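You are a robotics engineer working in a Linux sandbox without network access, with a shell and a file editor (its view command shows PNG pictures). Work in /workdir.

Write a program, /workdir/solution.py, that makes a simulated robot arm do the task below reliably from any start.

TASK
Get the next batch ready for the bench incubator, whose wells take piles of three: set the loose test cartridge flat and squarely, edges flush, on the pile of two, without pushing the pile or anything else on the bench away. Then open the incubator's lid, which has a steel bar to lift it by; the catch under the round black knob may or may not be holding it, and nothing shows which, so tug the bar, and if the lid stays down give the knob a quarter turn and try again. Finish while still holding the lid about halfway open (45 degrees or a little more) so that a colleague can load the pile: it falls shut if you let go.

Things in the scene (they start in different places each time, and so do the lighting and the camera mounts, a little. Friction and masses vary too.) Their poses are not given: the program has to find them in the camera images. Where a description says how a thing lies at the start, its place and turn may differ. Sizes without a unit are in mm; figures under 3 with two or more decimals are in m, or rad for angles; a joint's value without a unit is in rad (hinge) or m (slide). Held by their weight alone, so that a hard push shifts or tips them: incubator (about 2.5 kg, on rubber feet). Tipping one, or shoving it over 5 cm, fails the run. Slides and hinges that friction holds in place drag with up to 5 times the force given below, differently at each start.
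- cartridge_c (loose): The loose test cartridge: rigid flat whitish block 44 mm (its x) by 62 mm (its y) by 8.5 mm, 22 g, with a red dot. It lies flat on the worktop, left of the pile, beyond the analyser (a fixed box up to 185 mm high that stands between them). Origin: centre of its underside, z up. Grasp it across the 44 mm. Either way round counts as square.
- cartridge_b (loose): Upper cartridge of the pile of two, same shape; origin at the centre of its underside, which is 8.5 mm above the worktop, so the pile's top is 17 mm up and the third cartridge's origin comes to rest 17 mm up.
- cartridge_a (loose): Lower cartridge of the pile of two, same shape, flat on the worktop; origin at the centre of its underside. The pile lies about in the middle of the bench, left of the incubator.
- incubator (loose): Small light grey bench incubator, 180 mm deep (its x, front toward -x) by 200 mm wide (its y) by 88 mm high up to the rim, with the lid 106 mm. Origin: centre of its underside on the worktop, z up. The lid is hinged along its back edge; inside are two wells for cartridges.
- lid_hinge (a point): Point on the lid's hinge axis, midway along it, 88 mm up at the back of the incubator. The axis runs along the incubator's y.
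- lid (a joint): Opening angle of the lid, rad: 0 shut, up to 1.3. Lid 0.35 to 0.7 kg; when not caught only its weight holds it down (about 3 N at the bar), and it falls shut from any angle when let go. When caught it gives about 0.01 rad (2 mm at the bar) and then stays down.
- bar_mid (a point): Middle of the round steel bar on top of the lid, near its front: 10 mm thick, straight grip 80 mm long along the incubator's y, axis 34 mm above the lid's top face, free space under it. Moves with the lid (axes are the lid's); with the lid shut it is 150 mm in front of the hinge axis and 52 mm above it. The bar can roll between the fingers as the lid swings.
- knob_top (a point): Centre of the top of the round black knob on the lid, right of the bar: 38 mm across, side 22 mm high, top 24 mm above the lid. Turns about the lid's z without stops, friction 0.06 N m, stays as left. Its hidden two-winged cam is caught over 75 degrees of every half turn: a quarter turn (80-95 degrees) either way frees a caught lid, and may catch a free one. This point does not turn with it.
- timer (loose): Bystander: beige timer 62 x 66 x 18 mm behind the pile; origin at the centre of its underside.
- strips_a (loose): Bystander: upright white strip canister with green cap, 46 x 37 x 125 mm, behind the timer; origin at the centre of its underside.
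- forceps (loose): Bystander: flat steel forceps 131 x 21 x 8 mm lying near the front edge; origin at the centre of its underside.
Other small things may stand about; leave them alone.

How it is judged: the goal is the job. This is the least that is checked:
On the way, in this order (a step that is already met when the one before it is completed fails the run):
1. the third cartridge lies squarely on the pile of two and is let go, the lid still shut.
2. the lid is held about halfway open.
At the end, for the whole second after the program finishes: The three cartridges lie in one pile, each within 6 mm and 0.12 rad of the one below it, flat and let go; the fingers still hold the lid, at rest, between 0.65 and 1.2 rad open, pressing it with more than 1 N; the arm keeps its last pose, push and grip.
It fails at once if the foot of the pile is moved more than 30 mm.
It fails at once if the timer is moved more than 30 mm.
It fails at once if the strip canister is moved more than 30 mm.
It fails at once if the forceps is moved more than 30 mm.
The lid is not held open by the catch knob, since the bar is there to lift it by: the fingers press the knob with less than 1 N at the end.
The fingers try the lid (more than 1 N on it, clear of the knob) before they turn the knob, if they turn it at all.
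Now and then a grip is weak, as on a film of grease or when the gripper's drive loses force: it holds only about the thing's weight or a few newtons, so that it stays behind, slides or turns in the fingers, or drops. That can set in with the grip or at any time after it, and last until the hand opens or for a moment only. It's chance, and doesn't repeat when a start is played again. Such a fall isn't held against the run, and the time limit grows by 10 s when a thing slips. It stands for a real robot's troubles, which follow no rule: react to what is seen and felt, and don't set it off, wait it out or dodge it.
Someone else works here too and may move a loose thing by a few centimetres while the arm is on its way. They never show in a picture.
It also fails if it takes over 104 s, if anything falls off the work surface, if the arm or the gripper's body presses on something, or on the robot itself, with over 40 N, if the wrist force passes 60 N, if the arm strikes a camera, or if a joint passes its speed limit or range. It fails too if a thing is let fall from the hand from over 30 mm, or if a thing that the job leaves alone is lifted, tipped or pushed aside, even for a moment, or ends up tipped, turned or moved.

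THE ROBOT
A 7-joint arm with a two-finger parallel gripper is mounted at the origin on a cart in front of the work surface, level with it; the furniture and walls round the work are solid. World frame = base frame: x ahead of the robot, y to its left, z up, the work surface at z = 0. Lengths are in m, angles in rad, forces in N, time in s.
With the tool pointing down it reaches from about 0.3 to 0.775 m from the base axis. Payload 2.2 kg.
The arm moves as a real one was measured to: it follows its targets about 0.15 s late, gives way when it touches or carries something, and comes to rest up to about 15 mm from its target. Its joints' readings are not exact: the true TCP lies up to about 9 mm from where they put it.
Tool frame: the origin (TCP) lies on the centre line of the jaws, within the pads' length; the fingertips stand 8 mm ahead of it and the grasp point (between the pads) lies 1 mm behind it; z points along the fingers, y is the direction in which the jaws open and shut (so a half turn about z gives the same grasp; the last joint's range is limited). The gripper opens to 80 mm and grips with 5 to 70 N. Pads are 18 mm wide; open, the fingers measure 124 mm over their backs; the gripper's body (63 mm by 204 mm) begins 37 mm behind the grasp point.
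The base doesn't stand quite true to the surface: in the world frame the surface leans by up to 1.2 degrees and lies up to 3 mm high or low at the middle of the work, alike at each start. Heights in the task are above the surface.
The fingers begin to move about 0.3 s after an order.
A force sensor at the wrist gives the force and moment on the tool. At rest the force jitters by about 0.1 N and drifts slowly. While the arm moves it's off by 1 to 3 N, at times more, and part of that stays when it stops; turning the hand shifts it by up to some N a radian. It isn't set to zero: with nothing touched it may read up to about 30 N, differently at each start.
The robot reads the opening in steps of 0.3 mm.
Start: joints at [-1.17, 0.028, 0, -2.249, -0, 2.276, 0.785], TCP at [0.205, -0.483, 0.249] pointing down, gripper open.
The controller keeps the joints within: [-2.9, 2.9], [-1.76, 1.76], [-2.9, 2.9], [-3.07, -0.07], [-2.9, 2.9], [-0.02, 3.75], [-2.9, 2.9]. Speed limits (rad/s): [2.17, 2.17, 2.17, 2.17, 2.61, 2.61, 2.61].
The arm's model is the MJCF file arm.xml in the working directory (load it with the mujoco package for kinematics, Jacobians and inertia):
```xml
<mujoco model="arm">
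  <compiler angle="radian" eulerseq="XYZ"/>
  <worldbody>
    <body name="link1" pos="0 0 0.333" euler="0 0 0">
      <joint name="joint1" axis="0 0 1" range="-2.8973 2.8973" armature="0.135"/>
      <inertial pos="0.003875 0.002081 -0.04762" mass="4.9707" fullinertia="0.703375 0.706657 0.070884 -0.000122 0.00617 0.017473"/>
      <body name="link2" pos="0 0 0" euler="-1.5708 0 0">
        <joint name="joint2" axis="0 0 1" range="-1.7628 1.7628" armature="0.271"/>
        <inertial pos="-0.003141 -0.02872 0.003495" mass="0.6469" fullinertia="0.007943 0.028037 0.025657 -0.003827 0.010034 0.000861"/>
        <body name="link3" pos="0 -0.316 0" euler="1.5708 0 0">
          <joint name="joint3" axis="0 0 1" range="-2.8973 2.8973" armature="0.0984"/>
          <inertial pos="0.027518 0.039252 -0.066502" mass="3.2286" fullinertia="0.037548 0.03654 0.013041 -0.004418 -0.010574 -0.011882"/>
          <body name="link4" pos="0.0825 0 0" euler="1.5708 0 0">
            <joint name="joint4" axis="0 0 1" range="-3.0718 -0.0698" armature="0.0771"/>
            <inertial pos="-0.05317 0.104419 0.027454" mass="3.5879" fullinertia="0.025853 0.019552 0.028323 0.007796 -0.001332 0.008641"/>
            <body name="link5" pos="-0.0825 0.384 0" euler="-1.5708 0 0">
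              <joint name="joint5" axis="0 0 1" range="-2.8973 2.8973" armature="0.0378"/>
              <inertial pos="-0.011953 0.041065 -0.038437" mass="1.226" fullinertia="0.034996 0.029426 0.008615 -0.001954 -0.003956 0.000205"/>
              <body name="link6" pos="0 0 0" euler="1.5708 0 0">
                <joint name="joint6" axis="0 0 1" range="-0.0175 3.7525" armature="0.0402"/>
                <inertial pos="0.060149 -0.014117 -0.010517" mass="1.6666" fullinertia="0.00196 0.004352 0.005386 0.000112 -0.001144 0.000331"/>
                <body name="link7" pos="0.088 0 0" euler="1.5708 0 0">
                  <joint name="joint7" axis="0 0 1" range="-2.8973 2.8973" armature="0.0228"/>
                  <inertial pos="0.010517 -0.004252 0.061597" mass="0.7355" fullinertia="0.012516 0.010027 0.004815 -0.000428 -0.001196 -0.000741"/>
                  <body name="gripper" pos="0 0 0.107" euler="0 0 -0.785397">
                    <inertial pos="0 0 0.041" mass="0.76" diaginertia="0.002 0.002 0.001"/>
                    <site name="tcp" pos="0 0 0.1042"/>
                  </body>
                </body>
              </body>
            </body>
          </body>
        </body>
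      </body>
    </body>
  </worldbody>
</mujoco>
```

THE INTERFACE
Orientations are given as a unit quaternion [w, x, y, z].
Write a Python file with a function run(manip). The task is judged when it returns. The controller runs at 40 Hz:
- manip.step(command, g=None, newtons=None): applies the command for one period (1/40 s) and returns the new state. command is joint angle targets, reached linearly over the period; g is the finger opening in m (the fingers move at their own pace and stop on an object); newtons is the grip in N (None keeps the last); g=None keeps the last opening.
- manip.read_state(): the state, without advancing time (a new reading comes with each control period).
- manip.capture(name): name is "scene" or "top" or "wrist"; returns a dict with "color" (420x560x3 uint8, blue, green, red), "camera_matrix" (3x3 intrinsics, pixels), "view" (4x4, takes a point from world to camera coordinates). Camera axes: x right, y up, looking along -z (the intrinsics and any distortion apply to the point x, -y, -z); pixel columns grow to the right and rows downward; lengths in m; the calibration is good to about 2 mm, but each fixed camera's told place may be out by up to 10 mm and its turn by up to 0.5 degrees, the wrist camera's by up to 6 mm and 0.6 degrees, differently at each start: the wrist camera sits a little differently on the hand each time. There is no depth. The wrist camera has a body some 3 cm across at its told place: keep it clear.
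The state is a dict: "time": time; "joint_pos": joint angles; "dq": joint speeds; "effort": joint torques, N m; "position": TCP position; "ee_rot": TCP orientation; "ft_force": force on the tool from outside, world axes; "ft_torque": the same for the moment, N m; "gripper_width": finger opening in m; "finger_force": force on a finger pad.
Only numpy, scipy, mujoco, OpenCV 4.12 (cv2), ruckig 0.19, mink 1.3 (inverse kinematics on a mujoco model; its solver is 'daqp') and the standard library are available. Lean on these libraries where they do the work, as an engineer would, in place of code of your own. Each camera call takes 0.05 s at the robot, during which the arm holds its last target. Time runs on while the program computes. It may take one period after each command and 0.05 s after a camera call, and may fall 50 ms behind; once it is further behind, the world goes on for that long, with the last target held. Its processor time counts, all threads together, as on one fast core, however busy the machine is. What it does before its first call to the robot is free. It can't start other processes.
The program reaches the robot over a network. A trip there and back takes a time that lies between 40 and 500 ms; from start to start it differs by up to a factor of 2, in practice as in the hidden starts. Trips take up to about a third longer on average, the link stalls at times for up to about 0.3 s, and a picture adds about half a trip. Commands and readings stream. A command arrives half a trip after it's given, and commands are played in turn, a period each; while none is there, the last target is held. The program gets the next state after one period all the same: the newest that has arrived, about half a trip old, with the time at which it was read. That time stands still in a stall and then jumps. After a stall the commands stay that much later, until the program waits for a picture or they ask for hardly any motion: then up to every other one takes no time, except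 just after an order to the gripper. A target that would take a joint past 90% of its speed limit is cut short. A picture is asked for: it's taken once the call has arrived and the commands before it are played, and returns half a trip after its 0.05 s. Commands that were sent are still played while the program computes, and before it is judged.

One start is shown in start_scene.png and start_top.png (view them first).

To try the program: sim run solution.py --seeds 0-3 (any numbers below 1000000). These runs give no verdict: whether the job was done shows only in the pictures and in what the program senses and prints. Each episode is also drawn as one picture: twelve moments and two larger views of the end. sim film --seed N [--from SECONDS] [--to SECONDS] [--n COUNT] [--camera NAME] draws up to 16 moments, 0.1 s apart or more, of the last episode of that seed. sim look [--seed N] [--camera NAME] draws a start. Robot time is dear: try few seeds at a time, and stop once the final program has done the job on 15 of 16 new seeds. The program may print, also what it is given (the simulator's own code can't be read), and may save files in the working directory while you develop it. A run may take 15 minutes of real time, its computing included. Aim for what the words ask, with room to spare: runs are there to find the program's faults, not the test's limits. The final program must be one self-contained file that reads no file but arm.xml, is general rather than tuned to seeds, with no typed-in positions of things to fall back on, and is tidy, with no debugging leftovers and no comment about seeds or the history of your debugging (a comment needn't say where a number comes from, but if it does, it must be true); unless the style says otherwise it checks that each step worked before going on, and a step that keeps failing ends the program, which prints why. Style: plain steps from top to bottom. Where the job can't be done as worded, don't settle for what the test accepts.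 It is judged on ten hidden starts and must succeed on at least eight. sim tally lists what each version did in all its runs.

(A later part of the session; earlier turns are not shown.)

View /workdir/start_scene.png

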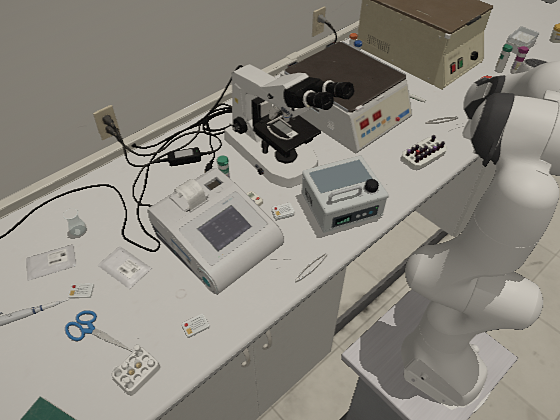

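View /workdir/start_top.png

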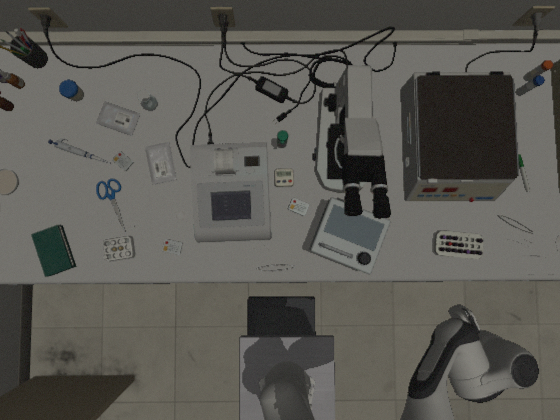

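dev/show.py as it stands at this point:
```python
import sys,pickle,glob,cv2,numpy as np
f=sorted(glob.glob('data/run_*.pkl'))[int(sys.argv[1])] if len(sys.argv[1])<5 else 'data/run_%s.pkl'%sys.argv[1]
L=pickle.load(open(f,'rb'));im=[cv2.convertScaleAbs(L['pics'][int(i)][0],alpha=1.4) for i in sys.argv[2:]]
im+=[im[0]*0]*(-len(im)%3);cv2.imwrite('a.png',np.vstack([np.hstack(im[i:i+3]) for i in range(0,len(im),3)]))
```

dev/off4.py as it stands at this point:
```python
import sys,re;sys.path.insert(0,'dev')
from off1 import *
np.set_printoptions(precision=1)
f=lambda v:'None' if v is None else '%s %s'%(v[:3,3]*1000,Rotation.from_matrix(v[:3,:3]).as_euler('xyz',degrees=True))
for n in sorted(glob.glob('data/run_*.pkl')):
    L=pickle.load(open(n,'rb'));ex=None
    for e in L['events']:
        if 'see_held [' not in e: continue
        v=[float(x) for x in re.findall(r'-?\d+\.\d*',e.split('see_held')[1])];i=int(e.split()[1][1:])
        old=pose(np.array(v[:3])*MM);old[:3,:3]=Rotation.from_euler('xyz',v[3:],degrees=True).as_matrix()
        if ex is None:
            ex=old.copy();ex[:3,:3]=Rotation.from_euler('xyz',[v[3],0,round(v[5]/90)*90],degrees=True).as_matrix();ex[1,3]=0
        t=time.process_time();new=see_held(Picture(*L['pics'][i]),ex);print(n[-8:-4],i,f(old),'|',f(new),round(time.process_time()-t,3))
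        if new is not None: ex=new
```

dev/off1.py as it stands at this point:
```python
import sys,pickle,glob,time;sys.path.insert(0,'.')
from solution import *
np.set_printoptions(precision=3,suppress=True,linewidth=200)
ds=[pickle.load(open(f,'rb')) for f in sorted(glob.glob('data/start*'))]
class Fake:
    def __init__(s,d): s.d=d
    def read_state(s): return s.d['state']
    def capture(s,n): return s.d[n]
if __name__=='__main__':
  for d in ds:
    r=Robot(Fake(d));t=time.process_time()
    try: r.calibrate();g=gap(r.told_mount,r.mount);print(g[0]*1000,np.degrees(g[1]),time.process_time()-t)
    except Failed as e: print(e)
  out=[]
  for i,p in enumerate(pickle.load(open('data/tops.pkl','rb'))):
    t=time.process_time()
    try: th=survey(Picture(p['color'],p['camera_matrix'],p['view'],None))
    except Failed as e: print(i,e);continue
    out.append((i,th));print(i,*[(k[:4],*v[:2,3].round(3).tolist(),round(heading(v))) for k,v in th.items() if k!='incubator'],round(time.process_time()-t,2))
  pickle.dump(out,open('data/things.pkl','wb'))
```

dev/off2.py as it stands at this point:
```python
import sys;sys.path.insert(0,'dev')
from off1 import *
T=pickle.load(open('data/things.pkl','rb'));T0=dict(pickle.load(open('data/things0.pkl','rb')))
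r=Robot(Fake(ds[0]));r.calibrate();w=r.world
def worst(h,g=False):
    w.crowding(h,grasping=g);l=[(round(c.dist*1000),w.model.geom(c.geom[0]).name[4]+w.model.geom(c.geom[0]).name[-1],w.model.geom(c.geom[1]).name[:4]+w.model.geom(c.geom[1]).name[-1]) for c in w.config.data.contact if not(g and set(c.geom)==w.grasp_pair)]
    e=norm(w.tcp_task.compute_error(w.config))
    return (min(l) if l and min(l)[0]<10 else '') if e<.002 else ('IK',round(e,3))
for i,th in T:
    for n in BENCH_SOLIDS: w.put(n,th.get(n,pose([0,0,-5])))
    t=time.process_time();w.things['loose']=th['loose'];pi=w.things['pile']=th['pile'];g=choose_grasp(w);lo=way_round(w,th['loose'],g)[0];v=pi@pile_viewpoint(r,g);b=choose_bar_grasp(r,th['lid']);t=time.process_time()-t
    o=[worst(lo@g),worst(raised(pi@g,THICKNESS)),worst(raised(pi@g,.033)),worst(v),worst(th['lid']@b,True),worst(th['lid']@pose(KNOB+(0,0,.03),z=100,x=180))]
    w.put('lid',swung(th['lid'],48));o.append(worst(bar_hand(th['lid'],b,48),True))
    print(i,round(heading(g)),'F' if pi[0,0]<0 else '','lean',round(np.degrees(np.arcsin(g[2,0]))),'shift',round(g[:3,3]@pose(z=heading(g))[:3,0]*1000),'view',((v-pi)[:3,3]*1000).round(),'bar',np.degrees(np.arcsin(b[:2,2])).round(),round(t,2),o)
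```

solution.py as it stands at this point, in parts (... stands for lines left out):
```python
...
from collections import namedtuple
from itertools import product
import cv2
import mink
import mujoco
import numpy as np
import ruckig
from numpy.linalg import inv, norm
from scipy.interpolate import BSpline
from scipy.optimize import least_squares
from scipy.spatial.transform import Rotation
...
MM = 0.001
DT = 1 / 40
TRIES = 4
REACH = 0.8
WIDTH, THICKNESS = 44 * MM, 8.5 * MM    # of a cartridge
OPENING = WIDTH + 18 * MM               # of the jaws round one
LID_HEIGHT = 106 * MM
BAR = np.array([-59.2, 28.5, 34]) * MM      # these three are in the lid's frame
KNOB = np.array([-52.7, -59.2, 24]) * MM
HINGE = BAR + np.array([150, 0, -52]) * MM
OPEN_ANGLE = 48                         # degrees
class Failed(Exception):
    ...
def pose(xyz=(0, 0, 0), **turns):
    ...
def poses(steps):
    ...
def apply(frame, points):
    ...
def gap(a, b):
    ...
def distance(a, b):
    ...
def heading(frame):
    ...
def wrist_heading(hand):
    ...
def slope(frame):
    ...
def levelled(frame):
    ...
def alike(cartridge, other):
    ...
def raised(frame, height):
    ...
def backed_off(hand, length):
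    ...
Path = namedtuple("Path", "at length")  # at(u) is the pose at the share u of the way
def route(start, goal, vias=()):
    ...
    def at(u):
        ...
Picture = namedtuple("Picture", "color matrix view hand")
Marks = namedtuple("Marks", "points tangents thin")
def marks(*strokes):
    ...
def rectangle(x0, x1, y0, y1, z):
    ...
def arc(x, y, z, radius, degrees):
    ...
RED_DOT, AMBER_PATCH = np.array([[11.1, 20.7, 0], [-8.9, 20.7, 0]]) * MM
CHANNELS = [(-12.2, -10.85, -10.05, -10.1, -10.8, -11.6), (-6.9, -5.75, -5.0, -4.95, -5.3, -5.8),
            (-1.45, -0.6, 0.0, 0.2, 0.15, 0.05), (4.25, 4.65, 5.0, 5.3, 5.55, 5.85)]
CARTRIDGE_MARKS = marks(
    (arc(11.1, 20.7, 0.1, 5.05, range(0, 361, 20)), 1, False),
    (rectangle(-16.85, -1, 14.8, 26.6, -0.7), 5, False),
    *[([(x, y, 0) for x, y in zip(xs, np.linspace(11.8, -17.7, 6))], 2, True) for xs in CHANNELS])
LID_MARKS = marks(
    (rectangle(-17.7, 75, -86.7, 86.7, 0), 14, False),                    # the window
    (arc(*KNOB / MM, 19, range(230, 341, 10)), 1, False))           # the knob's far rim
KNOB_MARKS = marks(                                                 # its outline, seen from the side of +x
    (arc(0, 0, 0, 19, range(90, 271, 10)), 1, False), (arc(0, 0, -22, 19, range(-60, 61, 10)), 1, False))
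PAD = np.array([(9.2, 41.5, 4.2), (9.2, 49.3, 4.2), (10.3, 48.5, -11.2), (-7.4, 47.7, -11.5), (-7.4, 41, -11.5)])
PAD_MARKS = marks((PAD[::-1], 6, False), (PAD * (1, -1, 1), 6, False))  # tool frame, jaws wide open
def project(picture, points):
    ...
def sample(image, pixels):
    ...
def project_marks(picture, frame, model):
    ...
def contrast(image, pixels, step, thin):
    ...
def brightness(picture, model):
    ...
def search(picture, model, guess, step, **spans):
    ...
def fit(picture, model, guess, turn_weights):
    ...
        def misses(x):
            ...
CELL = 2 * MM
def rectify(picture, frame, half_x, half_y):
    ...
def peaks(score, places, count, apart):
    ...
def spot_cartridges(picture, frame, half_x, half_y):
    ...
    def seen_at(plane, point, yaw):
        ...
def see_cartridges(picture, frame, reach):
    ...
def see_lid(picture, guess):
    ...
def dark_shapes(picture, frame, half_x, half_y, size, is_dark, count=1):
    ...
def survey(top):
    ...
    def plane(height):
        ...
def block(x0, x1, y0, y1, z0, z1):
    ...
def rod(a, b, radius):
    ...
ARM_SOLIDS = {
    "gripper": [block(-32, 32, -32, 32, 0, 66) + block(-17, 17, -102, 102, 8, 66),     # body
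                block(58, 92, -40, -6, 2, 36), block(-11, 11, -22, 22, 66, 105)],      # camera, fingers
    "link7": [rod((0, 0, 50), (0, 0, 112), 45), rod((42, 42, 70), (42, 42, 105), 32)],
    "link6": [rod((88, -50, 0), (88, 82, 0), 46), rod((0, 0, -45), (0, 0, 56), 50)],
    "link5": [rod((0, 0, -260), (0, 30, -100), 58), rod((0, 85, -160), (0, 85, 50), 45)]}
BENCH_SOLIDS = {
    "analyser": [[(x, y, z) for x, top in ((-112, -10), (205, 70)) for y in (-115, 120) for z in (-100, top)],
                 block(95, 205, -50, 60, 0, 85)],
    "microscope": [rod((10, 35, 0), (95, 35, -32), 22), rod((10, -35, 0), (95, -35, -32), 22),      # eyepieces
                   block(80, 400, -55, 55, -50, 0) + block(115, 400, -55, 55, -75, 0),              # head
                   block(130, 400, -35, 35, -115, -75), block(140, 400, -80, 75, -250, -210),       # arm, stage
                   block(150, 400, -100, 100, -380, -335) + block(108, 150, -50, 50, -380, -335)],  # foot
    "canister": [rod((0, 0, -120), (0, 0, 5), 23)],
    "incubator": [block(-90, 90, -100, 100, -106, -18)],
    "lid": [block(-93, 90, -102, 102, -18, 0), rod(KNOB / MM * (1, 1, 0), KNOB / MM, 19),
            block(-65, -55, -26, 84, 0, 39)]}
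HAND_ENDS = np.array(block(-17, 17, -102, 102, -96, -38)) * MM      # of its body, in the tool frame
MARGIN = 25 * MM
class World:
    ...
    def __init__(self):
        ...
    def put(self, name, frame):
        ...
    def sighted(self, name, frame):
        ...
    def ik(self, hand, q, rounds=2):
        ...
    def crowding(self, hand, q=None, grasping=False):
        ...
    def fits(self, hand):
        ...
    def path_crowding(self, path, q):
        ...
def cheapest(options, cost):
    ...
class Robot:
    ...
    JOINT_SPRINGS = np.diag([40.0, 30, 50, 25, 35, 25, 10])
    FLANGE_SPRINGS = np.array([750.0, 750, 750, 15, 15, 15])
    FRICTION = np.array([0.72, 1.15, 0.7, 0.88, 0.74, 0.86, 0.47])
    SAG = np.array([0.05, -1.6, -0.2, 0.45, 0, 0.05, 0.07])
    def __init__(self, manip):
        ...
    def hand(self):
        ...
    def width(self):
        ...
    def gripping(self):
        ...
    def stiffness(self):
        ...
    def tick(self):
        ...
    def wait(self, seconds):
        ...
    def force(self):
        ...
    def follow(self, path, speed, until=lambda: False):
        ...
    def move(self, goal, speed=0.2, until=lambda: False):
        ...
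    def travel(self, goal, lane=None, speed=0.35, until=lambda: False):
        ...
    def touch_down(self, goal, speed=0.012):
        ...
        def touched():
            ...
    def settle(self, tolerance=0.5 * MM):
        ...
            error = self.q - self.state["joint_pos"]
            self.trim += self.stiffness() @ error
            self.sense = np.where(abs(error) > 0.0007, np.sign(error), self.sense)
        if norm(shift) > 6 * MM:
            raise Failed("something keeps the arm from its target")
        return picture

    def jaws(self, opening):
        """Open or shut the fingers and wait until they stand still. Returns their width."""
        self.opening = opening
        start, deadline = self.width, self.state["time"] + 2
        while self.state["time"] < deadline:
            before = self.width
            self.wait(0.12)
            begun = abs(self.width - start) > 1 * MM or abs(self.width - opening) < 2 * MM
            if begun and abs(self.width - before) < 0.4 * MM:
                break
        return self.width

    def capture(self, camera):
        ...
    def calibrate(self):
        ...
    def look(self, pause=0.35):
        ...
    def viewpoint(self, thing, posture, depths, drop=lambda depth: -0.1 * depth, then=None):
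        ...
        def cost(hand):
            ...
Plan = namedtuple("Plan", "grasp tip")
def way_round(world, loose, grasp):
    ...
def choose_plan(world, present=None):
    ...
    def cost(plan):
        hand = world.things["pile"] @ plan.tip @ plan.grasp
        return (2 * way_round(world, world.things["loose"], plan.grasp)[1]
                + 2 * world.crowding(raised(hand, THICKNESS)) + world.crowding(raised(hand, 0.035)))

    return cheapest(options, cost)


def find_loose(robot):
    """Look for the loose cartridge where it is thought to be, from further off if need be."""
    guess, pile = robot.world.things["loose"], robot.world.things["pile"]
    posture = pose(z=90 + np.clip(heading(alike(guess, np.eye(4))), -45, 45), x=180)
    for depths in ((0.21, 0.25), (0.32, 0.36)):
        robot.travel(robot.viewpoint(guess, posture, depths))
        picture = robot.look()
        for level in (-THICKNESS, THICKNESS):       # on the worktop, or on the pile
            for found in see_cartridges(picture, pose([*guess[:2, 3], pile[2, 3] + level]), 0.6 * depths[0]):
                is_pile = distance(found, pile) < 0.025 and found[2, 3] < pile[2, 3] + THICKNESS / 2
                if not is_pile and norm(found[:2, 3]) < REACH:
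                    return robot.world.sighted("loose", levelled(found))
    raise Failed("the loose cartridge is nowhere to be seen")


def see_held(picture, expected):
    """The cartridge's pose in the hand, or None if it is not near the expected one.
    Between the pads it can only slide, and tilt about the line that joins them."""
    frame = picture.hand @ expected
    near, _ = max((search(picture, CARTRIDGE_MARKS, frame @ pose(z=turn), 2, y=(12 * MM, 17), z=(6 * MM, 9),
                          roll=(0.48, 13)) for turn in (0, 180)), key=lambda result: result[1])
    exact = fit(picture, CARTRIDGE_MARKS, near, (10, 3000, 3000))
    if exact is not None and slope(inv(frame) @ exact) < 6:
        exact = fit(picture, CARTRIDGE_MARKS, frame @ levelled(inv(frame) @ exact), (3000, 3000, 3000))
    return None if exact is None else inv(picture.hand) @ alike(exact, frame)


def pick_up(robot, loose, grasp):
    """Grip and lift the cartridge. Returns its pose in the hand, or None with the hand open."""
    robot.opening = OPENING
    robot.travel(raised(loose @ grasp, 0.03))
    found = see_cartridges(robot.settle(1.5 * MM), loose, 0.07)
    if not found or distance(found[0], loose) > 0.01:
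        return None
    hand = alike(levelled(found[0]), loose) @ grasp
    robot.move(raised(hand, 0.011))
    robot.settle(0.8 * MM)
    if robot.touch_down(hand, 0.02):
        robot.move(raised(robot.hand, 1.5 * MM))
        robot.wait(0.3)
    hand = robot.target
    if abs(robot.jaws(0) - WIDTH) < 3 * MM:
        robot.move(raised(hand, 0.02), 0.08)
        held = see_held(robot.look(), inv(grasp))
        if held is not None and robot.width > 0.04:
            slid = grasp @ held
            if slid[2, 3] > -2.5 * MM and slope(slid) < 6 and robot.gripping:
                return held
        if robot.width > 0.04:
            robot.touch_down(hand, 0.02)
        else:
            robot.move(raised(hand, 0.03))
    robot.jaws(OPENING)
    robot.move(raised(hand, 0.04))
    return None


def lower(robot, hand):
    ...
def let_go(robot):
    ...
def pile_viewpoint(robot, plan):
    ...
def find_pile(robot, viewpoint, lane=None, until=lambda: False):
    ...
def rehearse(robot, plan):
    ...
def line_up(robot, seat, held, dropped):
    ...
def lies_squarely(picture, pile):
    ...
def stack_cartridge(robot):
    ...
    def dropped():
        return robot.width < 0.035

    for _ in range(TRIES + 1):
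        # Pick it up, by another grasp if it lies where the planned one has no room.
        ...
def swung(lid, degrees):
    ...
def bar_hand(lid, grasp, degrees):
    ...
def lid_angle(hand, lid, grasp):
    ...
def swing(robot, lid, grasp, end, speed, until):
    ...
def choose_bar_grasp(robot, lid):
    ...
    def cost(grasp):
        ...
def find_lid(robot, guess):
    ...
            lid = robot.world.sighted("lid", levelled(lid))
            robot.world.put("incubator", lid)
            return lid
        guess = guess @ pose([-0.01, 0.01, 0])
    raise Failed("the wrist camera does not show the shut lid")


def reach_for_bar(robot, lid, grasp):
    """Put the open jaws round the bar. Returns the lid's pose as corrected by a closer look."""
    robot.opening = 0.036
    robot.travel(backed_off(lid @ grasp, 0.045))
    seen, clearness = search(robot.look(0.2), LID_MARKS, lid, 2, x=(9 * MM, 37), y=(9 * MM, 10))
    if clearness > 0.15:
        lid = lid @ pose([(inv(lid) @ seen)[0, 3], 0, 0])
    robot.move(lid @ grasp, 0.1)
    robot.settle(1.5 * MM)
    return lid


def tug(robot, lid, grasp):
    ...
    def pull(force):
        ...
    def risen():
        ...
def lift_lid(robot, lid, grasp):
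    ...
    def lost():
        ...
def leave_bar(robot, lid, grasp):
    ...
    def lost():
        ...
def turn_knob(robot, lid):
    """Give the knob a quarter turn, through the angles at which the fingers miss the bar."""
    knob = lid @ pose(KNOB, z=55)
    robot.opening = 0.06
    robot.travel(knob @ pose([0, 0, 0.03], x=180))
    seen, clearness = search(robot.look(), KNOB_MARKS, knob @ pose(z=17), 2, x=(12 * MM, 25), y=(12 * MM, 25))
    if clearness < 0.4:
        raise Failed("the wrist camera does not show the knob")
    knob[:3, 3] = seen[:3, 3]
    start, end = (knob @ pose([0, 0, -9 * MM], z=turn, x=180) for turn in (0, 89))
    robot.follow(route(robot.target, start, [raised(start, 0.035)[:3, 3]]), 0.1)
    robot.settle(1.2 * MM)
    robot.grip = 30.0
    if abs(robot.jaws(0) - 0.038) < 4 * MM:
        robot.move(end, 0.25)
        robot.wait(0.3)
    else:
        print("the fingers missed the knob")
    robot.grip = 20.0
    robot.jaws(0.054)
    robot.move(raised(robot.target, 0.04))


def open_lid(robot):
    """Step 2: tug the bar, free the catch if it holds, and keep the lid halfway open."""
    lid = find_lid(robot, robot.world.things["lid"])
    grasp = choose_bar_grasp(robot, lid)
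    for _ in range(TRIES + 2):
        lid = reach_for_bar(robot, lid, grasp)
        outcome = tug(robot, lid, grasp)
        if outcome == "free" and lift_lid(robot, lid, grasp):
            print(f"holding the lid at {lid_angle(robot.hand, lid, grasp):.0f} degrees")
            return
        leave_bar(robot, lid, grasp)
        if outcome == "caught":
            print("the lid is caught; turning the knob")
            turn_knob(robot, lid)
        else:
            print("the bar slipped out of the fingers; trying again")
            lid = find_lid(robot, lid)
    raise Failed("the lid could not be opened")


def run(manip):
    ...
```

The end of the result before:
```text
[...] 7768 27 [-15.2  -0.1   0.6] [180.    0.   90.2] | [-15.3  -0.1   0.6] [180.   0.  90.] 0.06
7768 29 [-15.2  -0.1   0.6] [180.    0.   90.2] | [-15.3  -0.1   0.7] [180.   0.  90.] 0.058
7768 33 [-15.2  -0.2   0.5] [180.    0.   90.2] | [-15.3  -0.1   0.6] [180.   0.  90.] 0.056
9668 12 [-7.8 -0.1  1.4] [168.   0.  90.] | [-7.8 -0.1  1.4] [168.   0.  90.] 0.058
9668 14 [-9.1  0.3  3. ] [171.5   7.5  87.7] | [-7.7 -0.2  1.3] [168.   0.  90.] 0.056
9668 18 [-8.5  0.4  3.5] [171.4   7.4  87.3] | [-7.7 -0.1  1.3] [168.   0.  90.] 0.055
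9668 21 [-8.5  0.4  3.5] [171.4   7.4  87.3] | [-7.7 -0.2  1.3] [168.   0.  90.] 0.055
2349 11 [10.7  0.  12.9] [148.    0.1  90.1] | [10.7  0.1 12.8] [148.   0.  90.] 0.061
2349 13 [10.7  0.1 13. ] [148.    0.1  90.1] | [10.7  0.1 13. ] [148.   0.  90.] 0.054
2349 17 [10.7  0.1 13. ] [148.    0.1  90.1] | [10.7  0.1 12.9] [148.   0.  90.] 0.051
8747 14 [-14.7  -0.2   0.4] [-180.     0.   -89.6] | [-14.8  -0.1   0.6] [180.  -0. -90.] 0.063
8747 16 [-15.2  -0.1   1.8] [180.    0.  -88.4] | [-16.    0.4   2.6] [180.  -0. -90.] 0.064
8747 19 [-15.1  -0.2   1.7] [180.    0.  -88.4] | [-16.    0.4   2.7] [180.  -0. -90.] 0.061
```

```bash
cd /workdir && python3 dev/show.py 1799223008747 14 16 19 15 20 5
```

View /workdir/a.png

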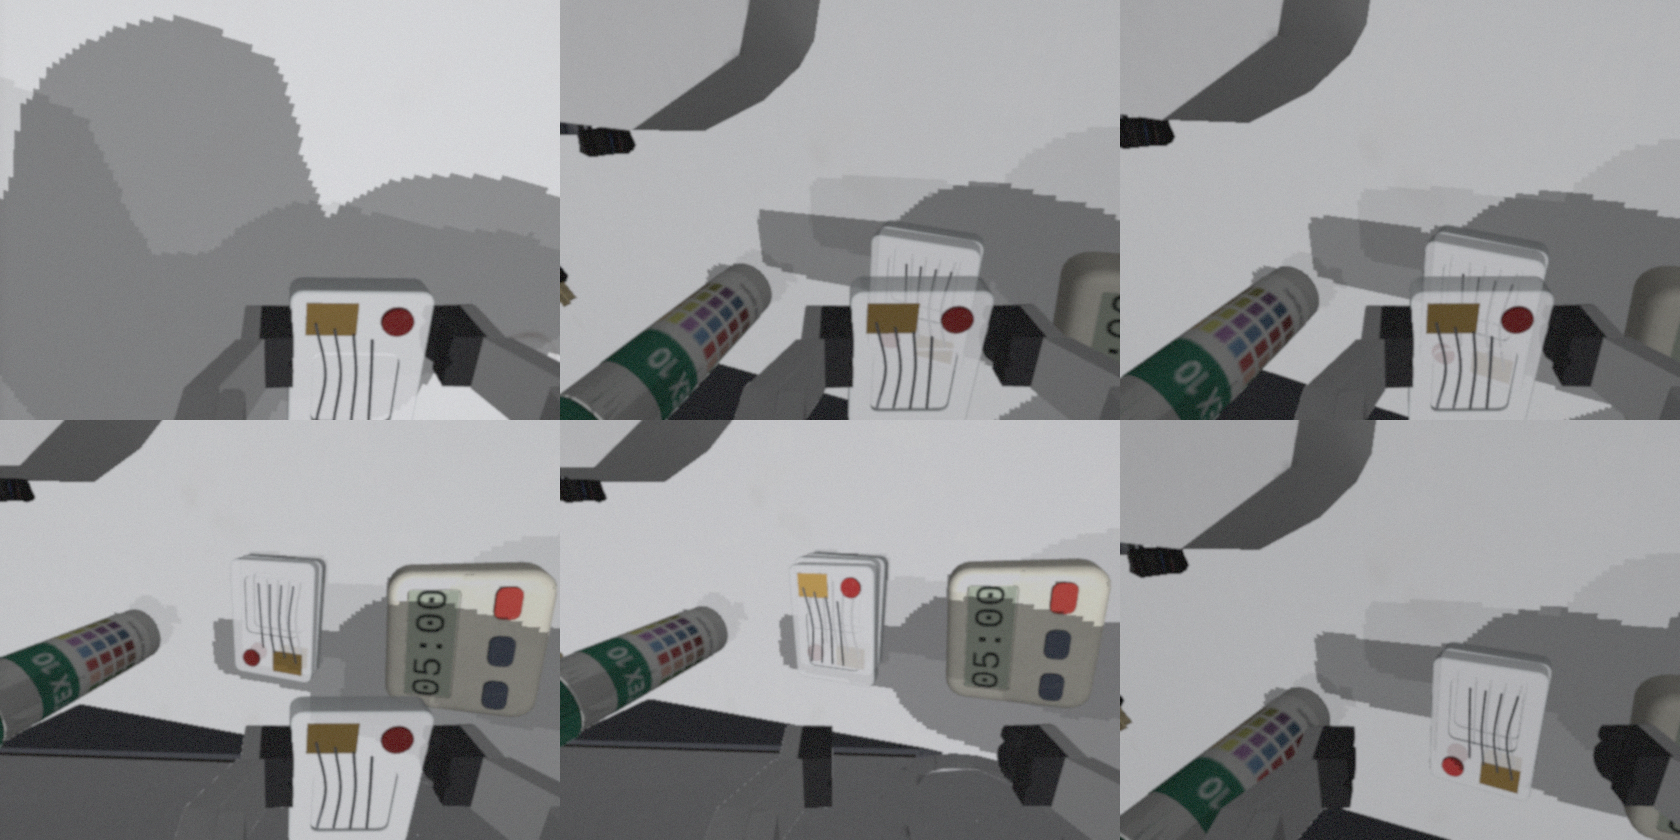

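```bash
cd /workdir && python3 - <<'E'
s=open('solution.py').read()
def rep(a,b,n=1):
    global s
    assert s.count(a)==n,(a,s.count(a));s=s.replace(a,b)
rep('''near, (10, 3000, 3000))
    if exact is not None and slope(inv(frame) @ exact) < 6:
        exact = fit(picture, CARTRIDGE_MARKS, frame @ levelled(inv(frame) @ exact), (3000, 3000, 3000))
''','''near, (0, 3000, 0))
''')
open('solution.py','w').write(s)
E
python3 dev/off4.py
```

```text
1955 7 [8.3 0.4 4.8] [168.    0.   90.1] | [ 9.7 -0.1  1.9] [166.9   0.1  90.3] 0.066
1955 9 [8.2 0.5 5.1] [168.    0.   89.9] | [9.6 0.  2.1] [167.3   0.1  90.2] 0.062
1955 12 [8.3 0.5 4.9] [168.   0.  90.] | [ 9.7 -0.   1.9] [167.    0.1  90.3] 0.062
2945 9 [0.  0.1 1.2] [180.    0.   89.7] | [-0.1 -0.   0.6] [177.8   0.   90.3] 0.035
2945 11 [-0.   0.2  1.2] [180.    0.   89.7] | [-0.1  0.1  0.7] [178.    0.   90.2] 0.033
2945 14 [-0.   0.2  1.2] [180.    0.   89.7] | [-0.1  0.1  0.8] [178.    0.   90.2] 0.031
4329 8 [ 1.2 -0.2  3.4] [168.    0.   89.9] | [ 1.3 -0.3  2.8] [165.8   0.1  90.4] 0.036
4329 10 [ 1.2 -0.1  3.3] [168.    0.   89.9] | [ 1.2 -0.2  2.8] [166.1   0.1  90.3] 0.033
4329 13 [ 1.2 -0.1  3.3] [168.    0.   89.9] | [ 1.3 -0.2  2.8] [166.    0.1  90.3] 0.031
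3124 12 [12.3  0.4  9.7] [158.   -0.2  89.5] | [12.4  0.3  9.4] [158.9  -0.3  89.3] 0.037
3124 14 [12.2  0.2  9.6] [158.   -0.2  89.4] | [12.4  0.1  9.2] [159.1  -0.3  89.3] 0.034
3124 17 [12.2  0.2  9.6] [158.   -0.2  89.4] | [12.3  0.1  9.3] [159.   -0.3  89.3] 0.034
4261 12 [-8.5 -0.1  1.4] [180.    0.  179.4] | [-8.4 -0.1  1.3] [179.3  -0.  179.9] 0.037
2084 10 [-8.1 -0.1  1.5] [158.   -0.1  89.8] | [-7.9 -0.2  1. ] [155.7   0.1  90.2] 0.04
2084 12 [-8.1 -0.1  1.6] [158.    0.   89.9] | [-7.9 -0.2  1.1] [155.9   0.1  90.2] 0.037
2084 13 [-8.1 -0.1  1.6] [158.   -0.1  89.9] | [-7.9 -0.2  1.1] [155.7   0.1  90.2] 0.039
3083 14 [16.8 -0.3  0.6] [180.    0.   89.2] | [16.8 -0.4  0.2] [178.6  -0.   89.5] 0.041
3083 16 [16.8 -0.1  0.7] [180.    0.   89.2] | [16.8 -0.2  0.3] [178.5  -0.   89.5] 0.034
3083 19 [16.8 -0.1  0.6] [180.    0.   89.2] | [16.8 -0.2  0.2] [178.5  -0.   89.5] 0.033
7768 12 [-15.    0.1   1.7] [180.    0.   89.2] | [-15.1   0.    1.2] [177.6  -0.   89.8] 0.054
7768 14 [-15.    0.2   1.8] [180.    0.   89.2] | [-15.2   0.1   1.3] [177.8  -0.   89.8] 0.044
7768 17 [-14.9   0.2   1.7] [180.    0.   89.2] | [-15.1   0.    1.2] [177.9  -0.   89.7] 0.032
7768 27 [-15.2  -0.1   0.6] [180.    0.   90.2] | [-15.4  -0.3   0. ] [178.   -0.   90.8] 0.036
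7768 29 [-15.2  -0.1   0.6] [180.    0.   90.2] | [-15.4  -0.3   0.1] [178.   -0.   90.8] 0.034
7768 33 [-15.2  -0.2   0.5] [180.    0.   90.2] | [-15.4  -0.3   0.1] [178.3  -0.   90.7] 0.033
9668 12 [-7.8 -0.1  1.4] [168.   0.  90.] | [-7.8 -0.2  1. ] [166.    0.1  90.4] 0.035
9668 14 [-9.1  0.3  3. ] [171.5   7.5  87.7] | [-7.7 -0.3  0.8] [166.    0.1  90.4] 0.032
9668 18 [-8.5  0.4  3.5] [171.4   7.4  87.3] | [-7.7 -0.3  0.7] [165.6   0.1  90.5] 0.044
9668 21 [-8.5  0.4  3.5] [171.4   7.4  87.3] | [-7.7 -0.3  0.8] [165.8   0.1  90.4] 0.049
2349 11 [10.7  0.  12.9] [148.    0.1  90.1] | [10.8 -0.  12.6] [147.    0.2  90.3] 0.052
2349 13 [10.7  0.1 13. ] [148.    0.1  90.1] | [10.8  0.1 12.8] [147.1   0.2  90.3] 0.05
2349 17 [10.7  0.1 13. ] [148.    0.1  90.1] | [11.   0.  12.6] [146.4   0.2  90.4] 0.05
8747 14 [-14.7  -0.2   0.4] [-180.     0.   -89.6] | [-14.8  -0.3   0.1] [-178.8   -0.   -89.2] 0.036
8747 16 [-15.2  -0.1   1.8] [180.    0.  -88.4] | [-15.    0.2   3. ] [175.6  -0.  -89.8] 0.035
8747 19 [-15.1  -0.2   1.7] [180.    0.  -88.4] | [-15.1   0.2   3. ] [175.6  -0.  -89.8] 0.032
```

```bash
cd /workdir && python3 - <<'E'
s=open('solution.py').read()
def rep(a,b,n=1):
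    global s
    assert s.count(a)==n,(a,s.count(a));s=s.replace(a,b)
rep('''    def jaws(self, opening):
        """Open or shut the fingers and wait until they stand still. Returns their width."""
        self.opening = opening
''','''    def jaws(self, opening, newtons=20.0):
        """Open or shut the fingers and wait until they stand still. Returns their width."""
        self.opening, self.grip = opening, newtons
''')
rep('abs(robot.jaws(0) - WIDTH)','abs(robot.jaws(0, 30.0) - WIDTH)')
rep('''    robot.grip = 30.0
    if abs(robot.jaws(0) - 0.038)''','''    if abs(robot.jaws(0, 30.0) - 0.038)''')
rep('''    robot.grip = 20.0
    robot.jaws(0.054)''','''    robot.jaws(0.054)''')
open('solution.py','w').write(s)
E
cat > dev/dry.py <<'E'
import sys;sys.path.insert(0,'dev')
import os;os.environ['OMP_NUM_THREADS']=os.environ['OPENBLAS_NUM_THREADS']='1'
from off1 import *
import solution as S, multiprocessing as mp, io, contextlib
T=dict(pickle.load(open('data/things.pkl','rb')))
r0=Robot(Fake(ds[0]));r0.calibrate()
class R(Robot):
    def tick(s):
        w=s.world;w.config.update(s.q);h=w.config.get_transform_frame_to_world('tcp','site').as_matrix()
        s.state=dict(s.state,time=s.state['time']+DT,joint_pos=s.q.copy(),position=h[:3,3],ee_rot=Rotation.from_matrix(h[:3,:3]).as_quat(scalar_first=True),finger_force=20.)
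        s.n+=1;s.Q.append(s.q.copy())
        if s.n%3==0:
            fr=sys._getframe();st=[]
            while fr: st.append(fr.f_code.co_name);fr=fr.f_back
            ph=[x for x in st if x in PH][0]
            if 'swing' in st: w.put('lid',swung(s.lid,max(0,lid_angle(h,s.lid,s.bg))));w.config.update(s.q)
            mujoco.mj_collision(w.model,w.config.data)
            for c in w.config.data.contact:
                n=[w.model.geom(g).name for g in c.geom]
                if n[0]=='gripper2' and n[1] in('lid1','lid2') and ph in('reach_for_bar','tug','lift_lid','leave_bar','turn_knob'): continue
                s.near=min(s.near,(round(c.dist*1000),ph,*n))
            s.low=min(s.low,(round(apply(h,HAND_ENDS)[:,2].min()*1000),ph))
            if 'follow' not in st: s.err=max(s.err,(round(distance(h,s.target)*1000,1),ph))
    def look(s,pause=.35): s.wait(pause+.25);return Picture(None,None,None,s.hand)
    def jaws(s,o,n=20.):
        s.wait(.95);f=sys._getframe(1).f_code.co_name
        s.state['gripper_width']=o or dict(pick_up=.044,tug=.01,turn_knob=.038)[f];return s.width
PH='find_pile find_loose pick_up lower let_go line_up rehearse stack_cartridge find_lid reach_for_bar tug lift_lid leave_bar turn_knob'.split()
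def one(i):
    th=T[i];r=R(Fake(ds[0]));r.mount=r0.mount;r.n=0;r.near=(25,);r.err=(0,);r.low=(999,);r.Q=[];r.lid=th['lid']
    for k,v in th.items(): r.world.put(k,v)
    def sc(p,f,reach):
        n=sys._getframe(1).f_code.co_name
        return [th['loose']] if n=='find_loose' else [f]
    S.see_cartridges=sc;S.see_held=lambda p,e:e;S.see_lid=lambda p,g:g;S.search=lambda p,m,g,*a,**k:(g,1)
    outs=['caught','free']
    def tug(robot,lid,g): r.bg=g;r.wait(2.8);r.state['gripper_width']=.01;return outs.pop(0)
    S.tug=tug;o=io.StringIO();t=time.process_time()
    with contextlib.redirect_stdout(o):
        try: S.stack_cartridge(r);S.open_lid(r);res='ok'
        except Failed as e: res=str(e)
    Q=np.array(r.Q);return i,res,round(r.state['time']),r.near,r.err,r.low,Q.min(0),Q.max(0)
if __name__=='__main__':
    with mp.Pool() as p: out=p.map(one,[int(a) for a in sys.argv[1:]] or list(T))
    for o in out:
        if len(sys.argv)>1 or o[1]!='ok' or o[3][0]<3 or o[4][0]>1 or abs(np.r_[o[6][[2,4]],o[7][[2,4]]]/[.6,1.3,.6,1.3]).max()>1: print(*o[:6],np.r_[o[6][[2,4]],o[7][[2,4]]].round(1))
    print(np.min([o[6] for o in out],0),np.max([o[7] for o in out],0),np.percentile([o[2] for o in out],[50,90,100]),sum(o[1]!='ok' for o in out))
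E
nproc; time python3 dev/dry.py
```

```text
4
6 ok 61 (0, 'pick_up', 'gripper0', 'analyser0') (np.float64(0.0), 'turn_knob') (45, 'pick_up') [-0.2 -0.7  0.1  0.7]
7 ok 61 (-1, 'lift_lid', 'gripper0', 'lid0') (np.float64(0.1), 'tug') (23, 'let_go') [-0.  -0.5  0.1  1.1]
8 ok 59 (-2, 'lift_lid', 'gripper0', 'lid0') (np.float64(0.2), 'find_lid') (36, 'pick_up') [-0.1 -0.   0.2  1. ]
14 ok 59 (2, 'lift_lid', 'gripper1', 'microscope1') (np.float64(0.1), 'tug') (47, 'pick_up') [-0.1 -0.5  0.1  0.6]
17 ok 58 (-17, 'find_loose', 'gripper2', 'analyser0') (np.float64(0.1), 'stack_cartridge') (27, 'let_go') [-0.2 -1.   0.1  0.5]
24 ok 60 (-7, 'lift_lid', 'gripper1', 'microscope1') (np.float64(0.2), 'find_lid') (47, 'pick_up') [-0.1 -0.   0.1  1.4]
29 ok 58 (-1, 'lift_lid', 'gripper0', 'microscope2') (np.float64(0.1), 'tug') (47, 'pick_up') [-0.  -1.1  0.   0.3]
36 ok 59 (8, 'find_lid', 'link71', 'microscope1') (np.float64(0.4), 'find_pile') (23, 'let_go') [-0.2 -2.5  0.5  0.2]
38 something keeps the arm from its target 35 (-15, 'reach_for_bar', 'gripper2', 'lid0') (np.float64(109.2), 'reach_for_bar') (23, 'let_go') [-0.3 -2.8  0.7  0.1]
44 ok 61 (-2, 'lift_lid', 'gripper0', 'lid0') (np.float64(0.1), 'tug') (47, 'pick_up') [-0.  -0.2  0.1  1.1]
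46 ok 58 (-1, 'find_loose', 'link60', 'microscope0') (np.float64(0.0), 'turn_knob') (47, 'pick_up') [-0.1 -0.5  0.   0.2]
48 ok 57 (14, 'let_go', 'gripper0', 'analyser0') (np.float64(0.6), 'stack_cartridge') (21, 'let_go') [-0.2 -2.5  0.4  0.4]
49 ok 58 (-1, 'lift_lid', 'gripper0', 'lid0') (np.float64(0.0), 'turn_knob') (47, 'pick_up') [-0.  -0.   0.1  0.7]
50 ok 61 (1, 'find_loose', 'gripper0', 'microscope4') (np.float64(0.1), 'stack_cartridge') (36, 'pick_up') [-0.2 -1.4  0.   0.2]
57 ok 58 (-1, 'lift_lid', 'gripper0', 'lid0') (np.float64(0.0), 'turn_knob') (45, 'pick_up') [-0.  -0.1  0.2  0.8]
58 the hand has no room to grasp the loose cartridge across the 44 mm 10 (5, 'rehearse', 'gripper0', 'analyser0') (np.float64(0.0), 'rehearse') (67, 'rehearse') [-0.  -0.   0.1  0.6]
61 ok 58 (2, 'find_loose', 'link60', 'microscope0') (np.float64(0.0), 'turn_knob') (47, 'pick_up') [-0.  -0.5  0.   0.1]
67 ok 56 (-1, 'lift_lid', 'gripper0', 'lid0') (np.float64(0.0), 'turn_knob') (47, 'pick_up') [-0.  -0.   0.1  0.8]
68 the hand has no room at the pile with a grasp across the 44 mm 5 (25,) (np.float64(0.0), 'find_pile') (178, 'find_pile') [-0. -0.  0. -0.]
71 ok 58 (1, 'find_loose', 'link60', 'microscope0') (np.float64(0.0), 'turn_knob') (47, 'pick_up') [-0.  -0.2  0.1  0.2]
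72 ok 58 (-2, 'find_loose', 'link60', 'microscope0') (np.float64(0.0), 'turn_knob') (47, 'pick_up') [-0.  -0.3  0.   0.4]
74 ok 61 (-3, 'let_go', 'gripper0', 'analyser0') (np.float64(0.6), 'lower') (24, 'let_go') [-0.5 -0.4  0.2  2.2]
77 ok 58 (0, 'find_loose', 'link60', 'microscope0') (np.float64(0.0), 'turn_knob') (47, 'pick_up') [-0.1 -0.4  0.   0.1]
81 ok 58 (2, 'find_loose', 'link60', 'microscope0') (np.float64(0.0), 'turn_knob') (44, 'let_go') [-0.1 -0.7  0.   0.2]
85 ok 58 (1, 'find_loose', 'gripper0', 'microscope4') (np.float64(0.1), 'stack_cartridge') (36, 'pick_up') [-0.1 -1.1  0.   0.4]
86 ok 60 (6, 'reach_for_bar', 'link60', 'microscope1') (np.float64(0.3), 'find_lid') (47, 'pick_up') [-0.3 -1.1  0.2  1.7]
87 ok 68 (-6, 'let_go', 'gripper0', 'lid0') (np.float64(5.3), 'line_up') (28, 'let_go') [-0.8 -0.3  0.1  2.2]
92 ok 58 (-2, 'lift_lid', 'gripper0', 'lid0') (np.float64(0.1), 'tug') (47, 'pick_up') [-0.1 -0.4  0.1  1. ]
93 ok 62 (-7, 'let_go', 'gripper0', 'analyser0') (np.float64(4.0), 'find_pile') (24, 'let_go') [-1.3 -2.2  0.6  2.3]
94 ok 61 (-34, 'find_lid', 'gripper2', 'lid0') (np.float64(5.6), 'find_pile') (23, 'let_go') [-0.1 -2.2  0.8  0.8]
103 the hand has no room to grasp the loose cartridge across the 44 mm 9 (24, 'find_pile', 'gripper0', 'lid2') (np.float64(0.0), 'rehearse') (78, 'rehearse') [-0.  -0.5  0.  -0. ]
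105 ok 60 (5, 'let_go', 'gripper0', 'analyser0') (np.float64(0.9), 'find_pile') (21, 'let_go') [-0.5 -2.7  0.7  2.5]
109 the hand has no room at the pile with a grasp across the 44 mm 4 (14, 'find_pile', 'link60', 'microscope0') (np.float64(0.0), 'find_pile') (156, 'find_pile') [-0.  -0.   0.   0.2]
115 ok 59 (-10, 'let_go', 'gripper0', 'analyser0') (np.float64(0.6), 'stack_cartridge') (24, 'let_go') [-0.4 -0.3  0.1  2.2]
116 ok 57 (-1, 'lift_lid', 'gripper0', 'lid0') (np.float64(0.1), 'tug') (47, 'pick_up') [-0.  -0.5  0.   1.1]
120 the hand has no room at the pile with a grasp across the 44 mm 5 (25,) (np.float64(0.0), 'find_pile') (164, 'find_pile') [-0.1 -0.4  0.  -0. ]
121 ok 62 (1, 'find_lid', 'gripper0', 'lid0') (np.float64(0.4), 'find_pile') (33, 'let_go') [-0.3 -2.2  0.2  0.5]
123 ok 56 (-1, 'let_go', 'gripper0', 'analyser0') (np.float64(1.0), 'find_pile') (23, 'let_go') [-0.3 -2.2  0.4  1. ]
126 ok 63 (-14, 'find_lid', 'gripper2', 'lid2') (np.float64(0.8), 'find_pile') (45, 'pick_up') [-0.4 -2.4  0.7  2.4]
128 ok 58 (2, 'lift_lid', 'link70', 'microscope1') (np.float64(0.1), 'tug') (47, 'pick_up') [-0.  -0.   0.   0.7]
131 ok 60 (-4, 'let_go', 'gripper0', 'canister0') (np.float64(0.1), 'tug') (21, 'let_go') [-0.2 -1.1  0.   0.3]
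132 ok 59 (-5, 'let_go', 'gripper0', 'analyser0') (np.float64(3.6), 'find_pile') (24, 'let_go') [-0.5 -2.3  0.6  2.3]
134 ok 62 (2, 'find_lid', 'gripper2', 'lid2') (np.float64(0.0), 'turn_knob') (23, 'let_go') [-0.1 -0.1  0.2  0.9]
138 ok 62 (-1, 'pick_up', 'gripper0', 'analyser0') (np.float64(0.0), 'turn_knob') (45, 'pick_up') [-0.1 -0.3  0.   0.5]
142 ok 57 (-1, 'pick_up', 'gripper0', 'analyser0') (np.float64(0.1), 'tug') (45, 'pick_up') [-0.1 -0.5  0.   0.7]
143 ok 61 (-3, 'find_pile', 'gripper0', 'analyser0') (np.float64(0.1), 'tug') (45, 'pick_up') [-0.  -1.1  0.1  0.5]
160 the hand has no room to grasp the loose cartridge across the 44 mm 9 (22, 'find_loose', 'link60', 'microscope0') (np.float64(0.0), 'rehearse') (75, 'rehearse') [-0.  -0.1  0.1  0.5]
161 ok 59 (-2, 'lift_lid', 'gripper0', 'lid0') (np.float64(1.1), 'find_lid') (36, 'pick_up') [-1.4 -1.1  0.2  1.3]
170 the hand has no room to grasp the loose cartridge across the 44 mm 9 (16, 'find_loose', 'link60', 'microscope0') (np.float64(0.0), 'rehearse') (78, 'rehearse') [-0.1 -0.4  0.  -0. ]
173 ok 62 (-1, 'lift_lid', 'gripper0', 'lid0') (np.float64(0.7), 'find_lid') (47, 'pick_up') [-1.6 -2.1  0.2  0. ]
174 ok 60 (-3, 'find_loose', 'gripper0', 'microscope4') (np.float64(0.1), 'tug') (36, 'pick_up') [-0.2 -1.4  0.1  0.4]
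176 the hand has no room to grasp the loose cartridge across the 44 mm 9 (18, 'find_pile', 'gripper2', 'lid2') (np.float64(0.0), 'rehearse') (78, 'rehearse') [-0. -0.  0.  0.]
178 ok 58 (1, 'let_go', 'gripper0', 'analyser0') (np.float64(0.6), 'find_pile') (21, 'let_go') [-0.5 -2.7  0.7  2.6]
181 ok 59 (-2, 'lift_lid', 'gripper0', 'lid0') (np.float64(0.2), 'find_lid') (47, 'pick_up') [-0.1 -0.5  0.1  1. ]
188 ok 56 (-1, 'pick_up', 'gripper0', 'analyser0') (np.float64(0.1), 'tug') (47, 'pick_up') [-0.  -0.   0.   0.7]
192 ok 57 (-1, 'lift_lid', 'gripper0', 'lid0') (np.float64(0.1), 'tug') (47, 'pick_up') [-0. -0.  0.  1.]
193 ok 58 (-1, 'lift_lid', 'gripper0', 'lid0') (np.float64(0.1), 'tug') (47, 'pick_up') [-0.  -0.   0.   1.1]
[-1.493 -1.683 -1.644 -2.992 -2.817  1.396 -2.817] [ 1.464  1.252  0.84  -0.833  2.604  3.672  2.817] [58. 61. 68.] 9

real	2m4.954s
user	7m41.513s
sys	0m0.312s
```

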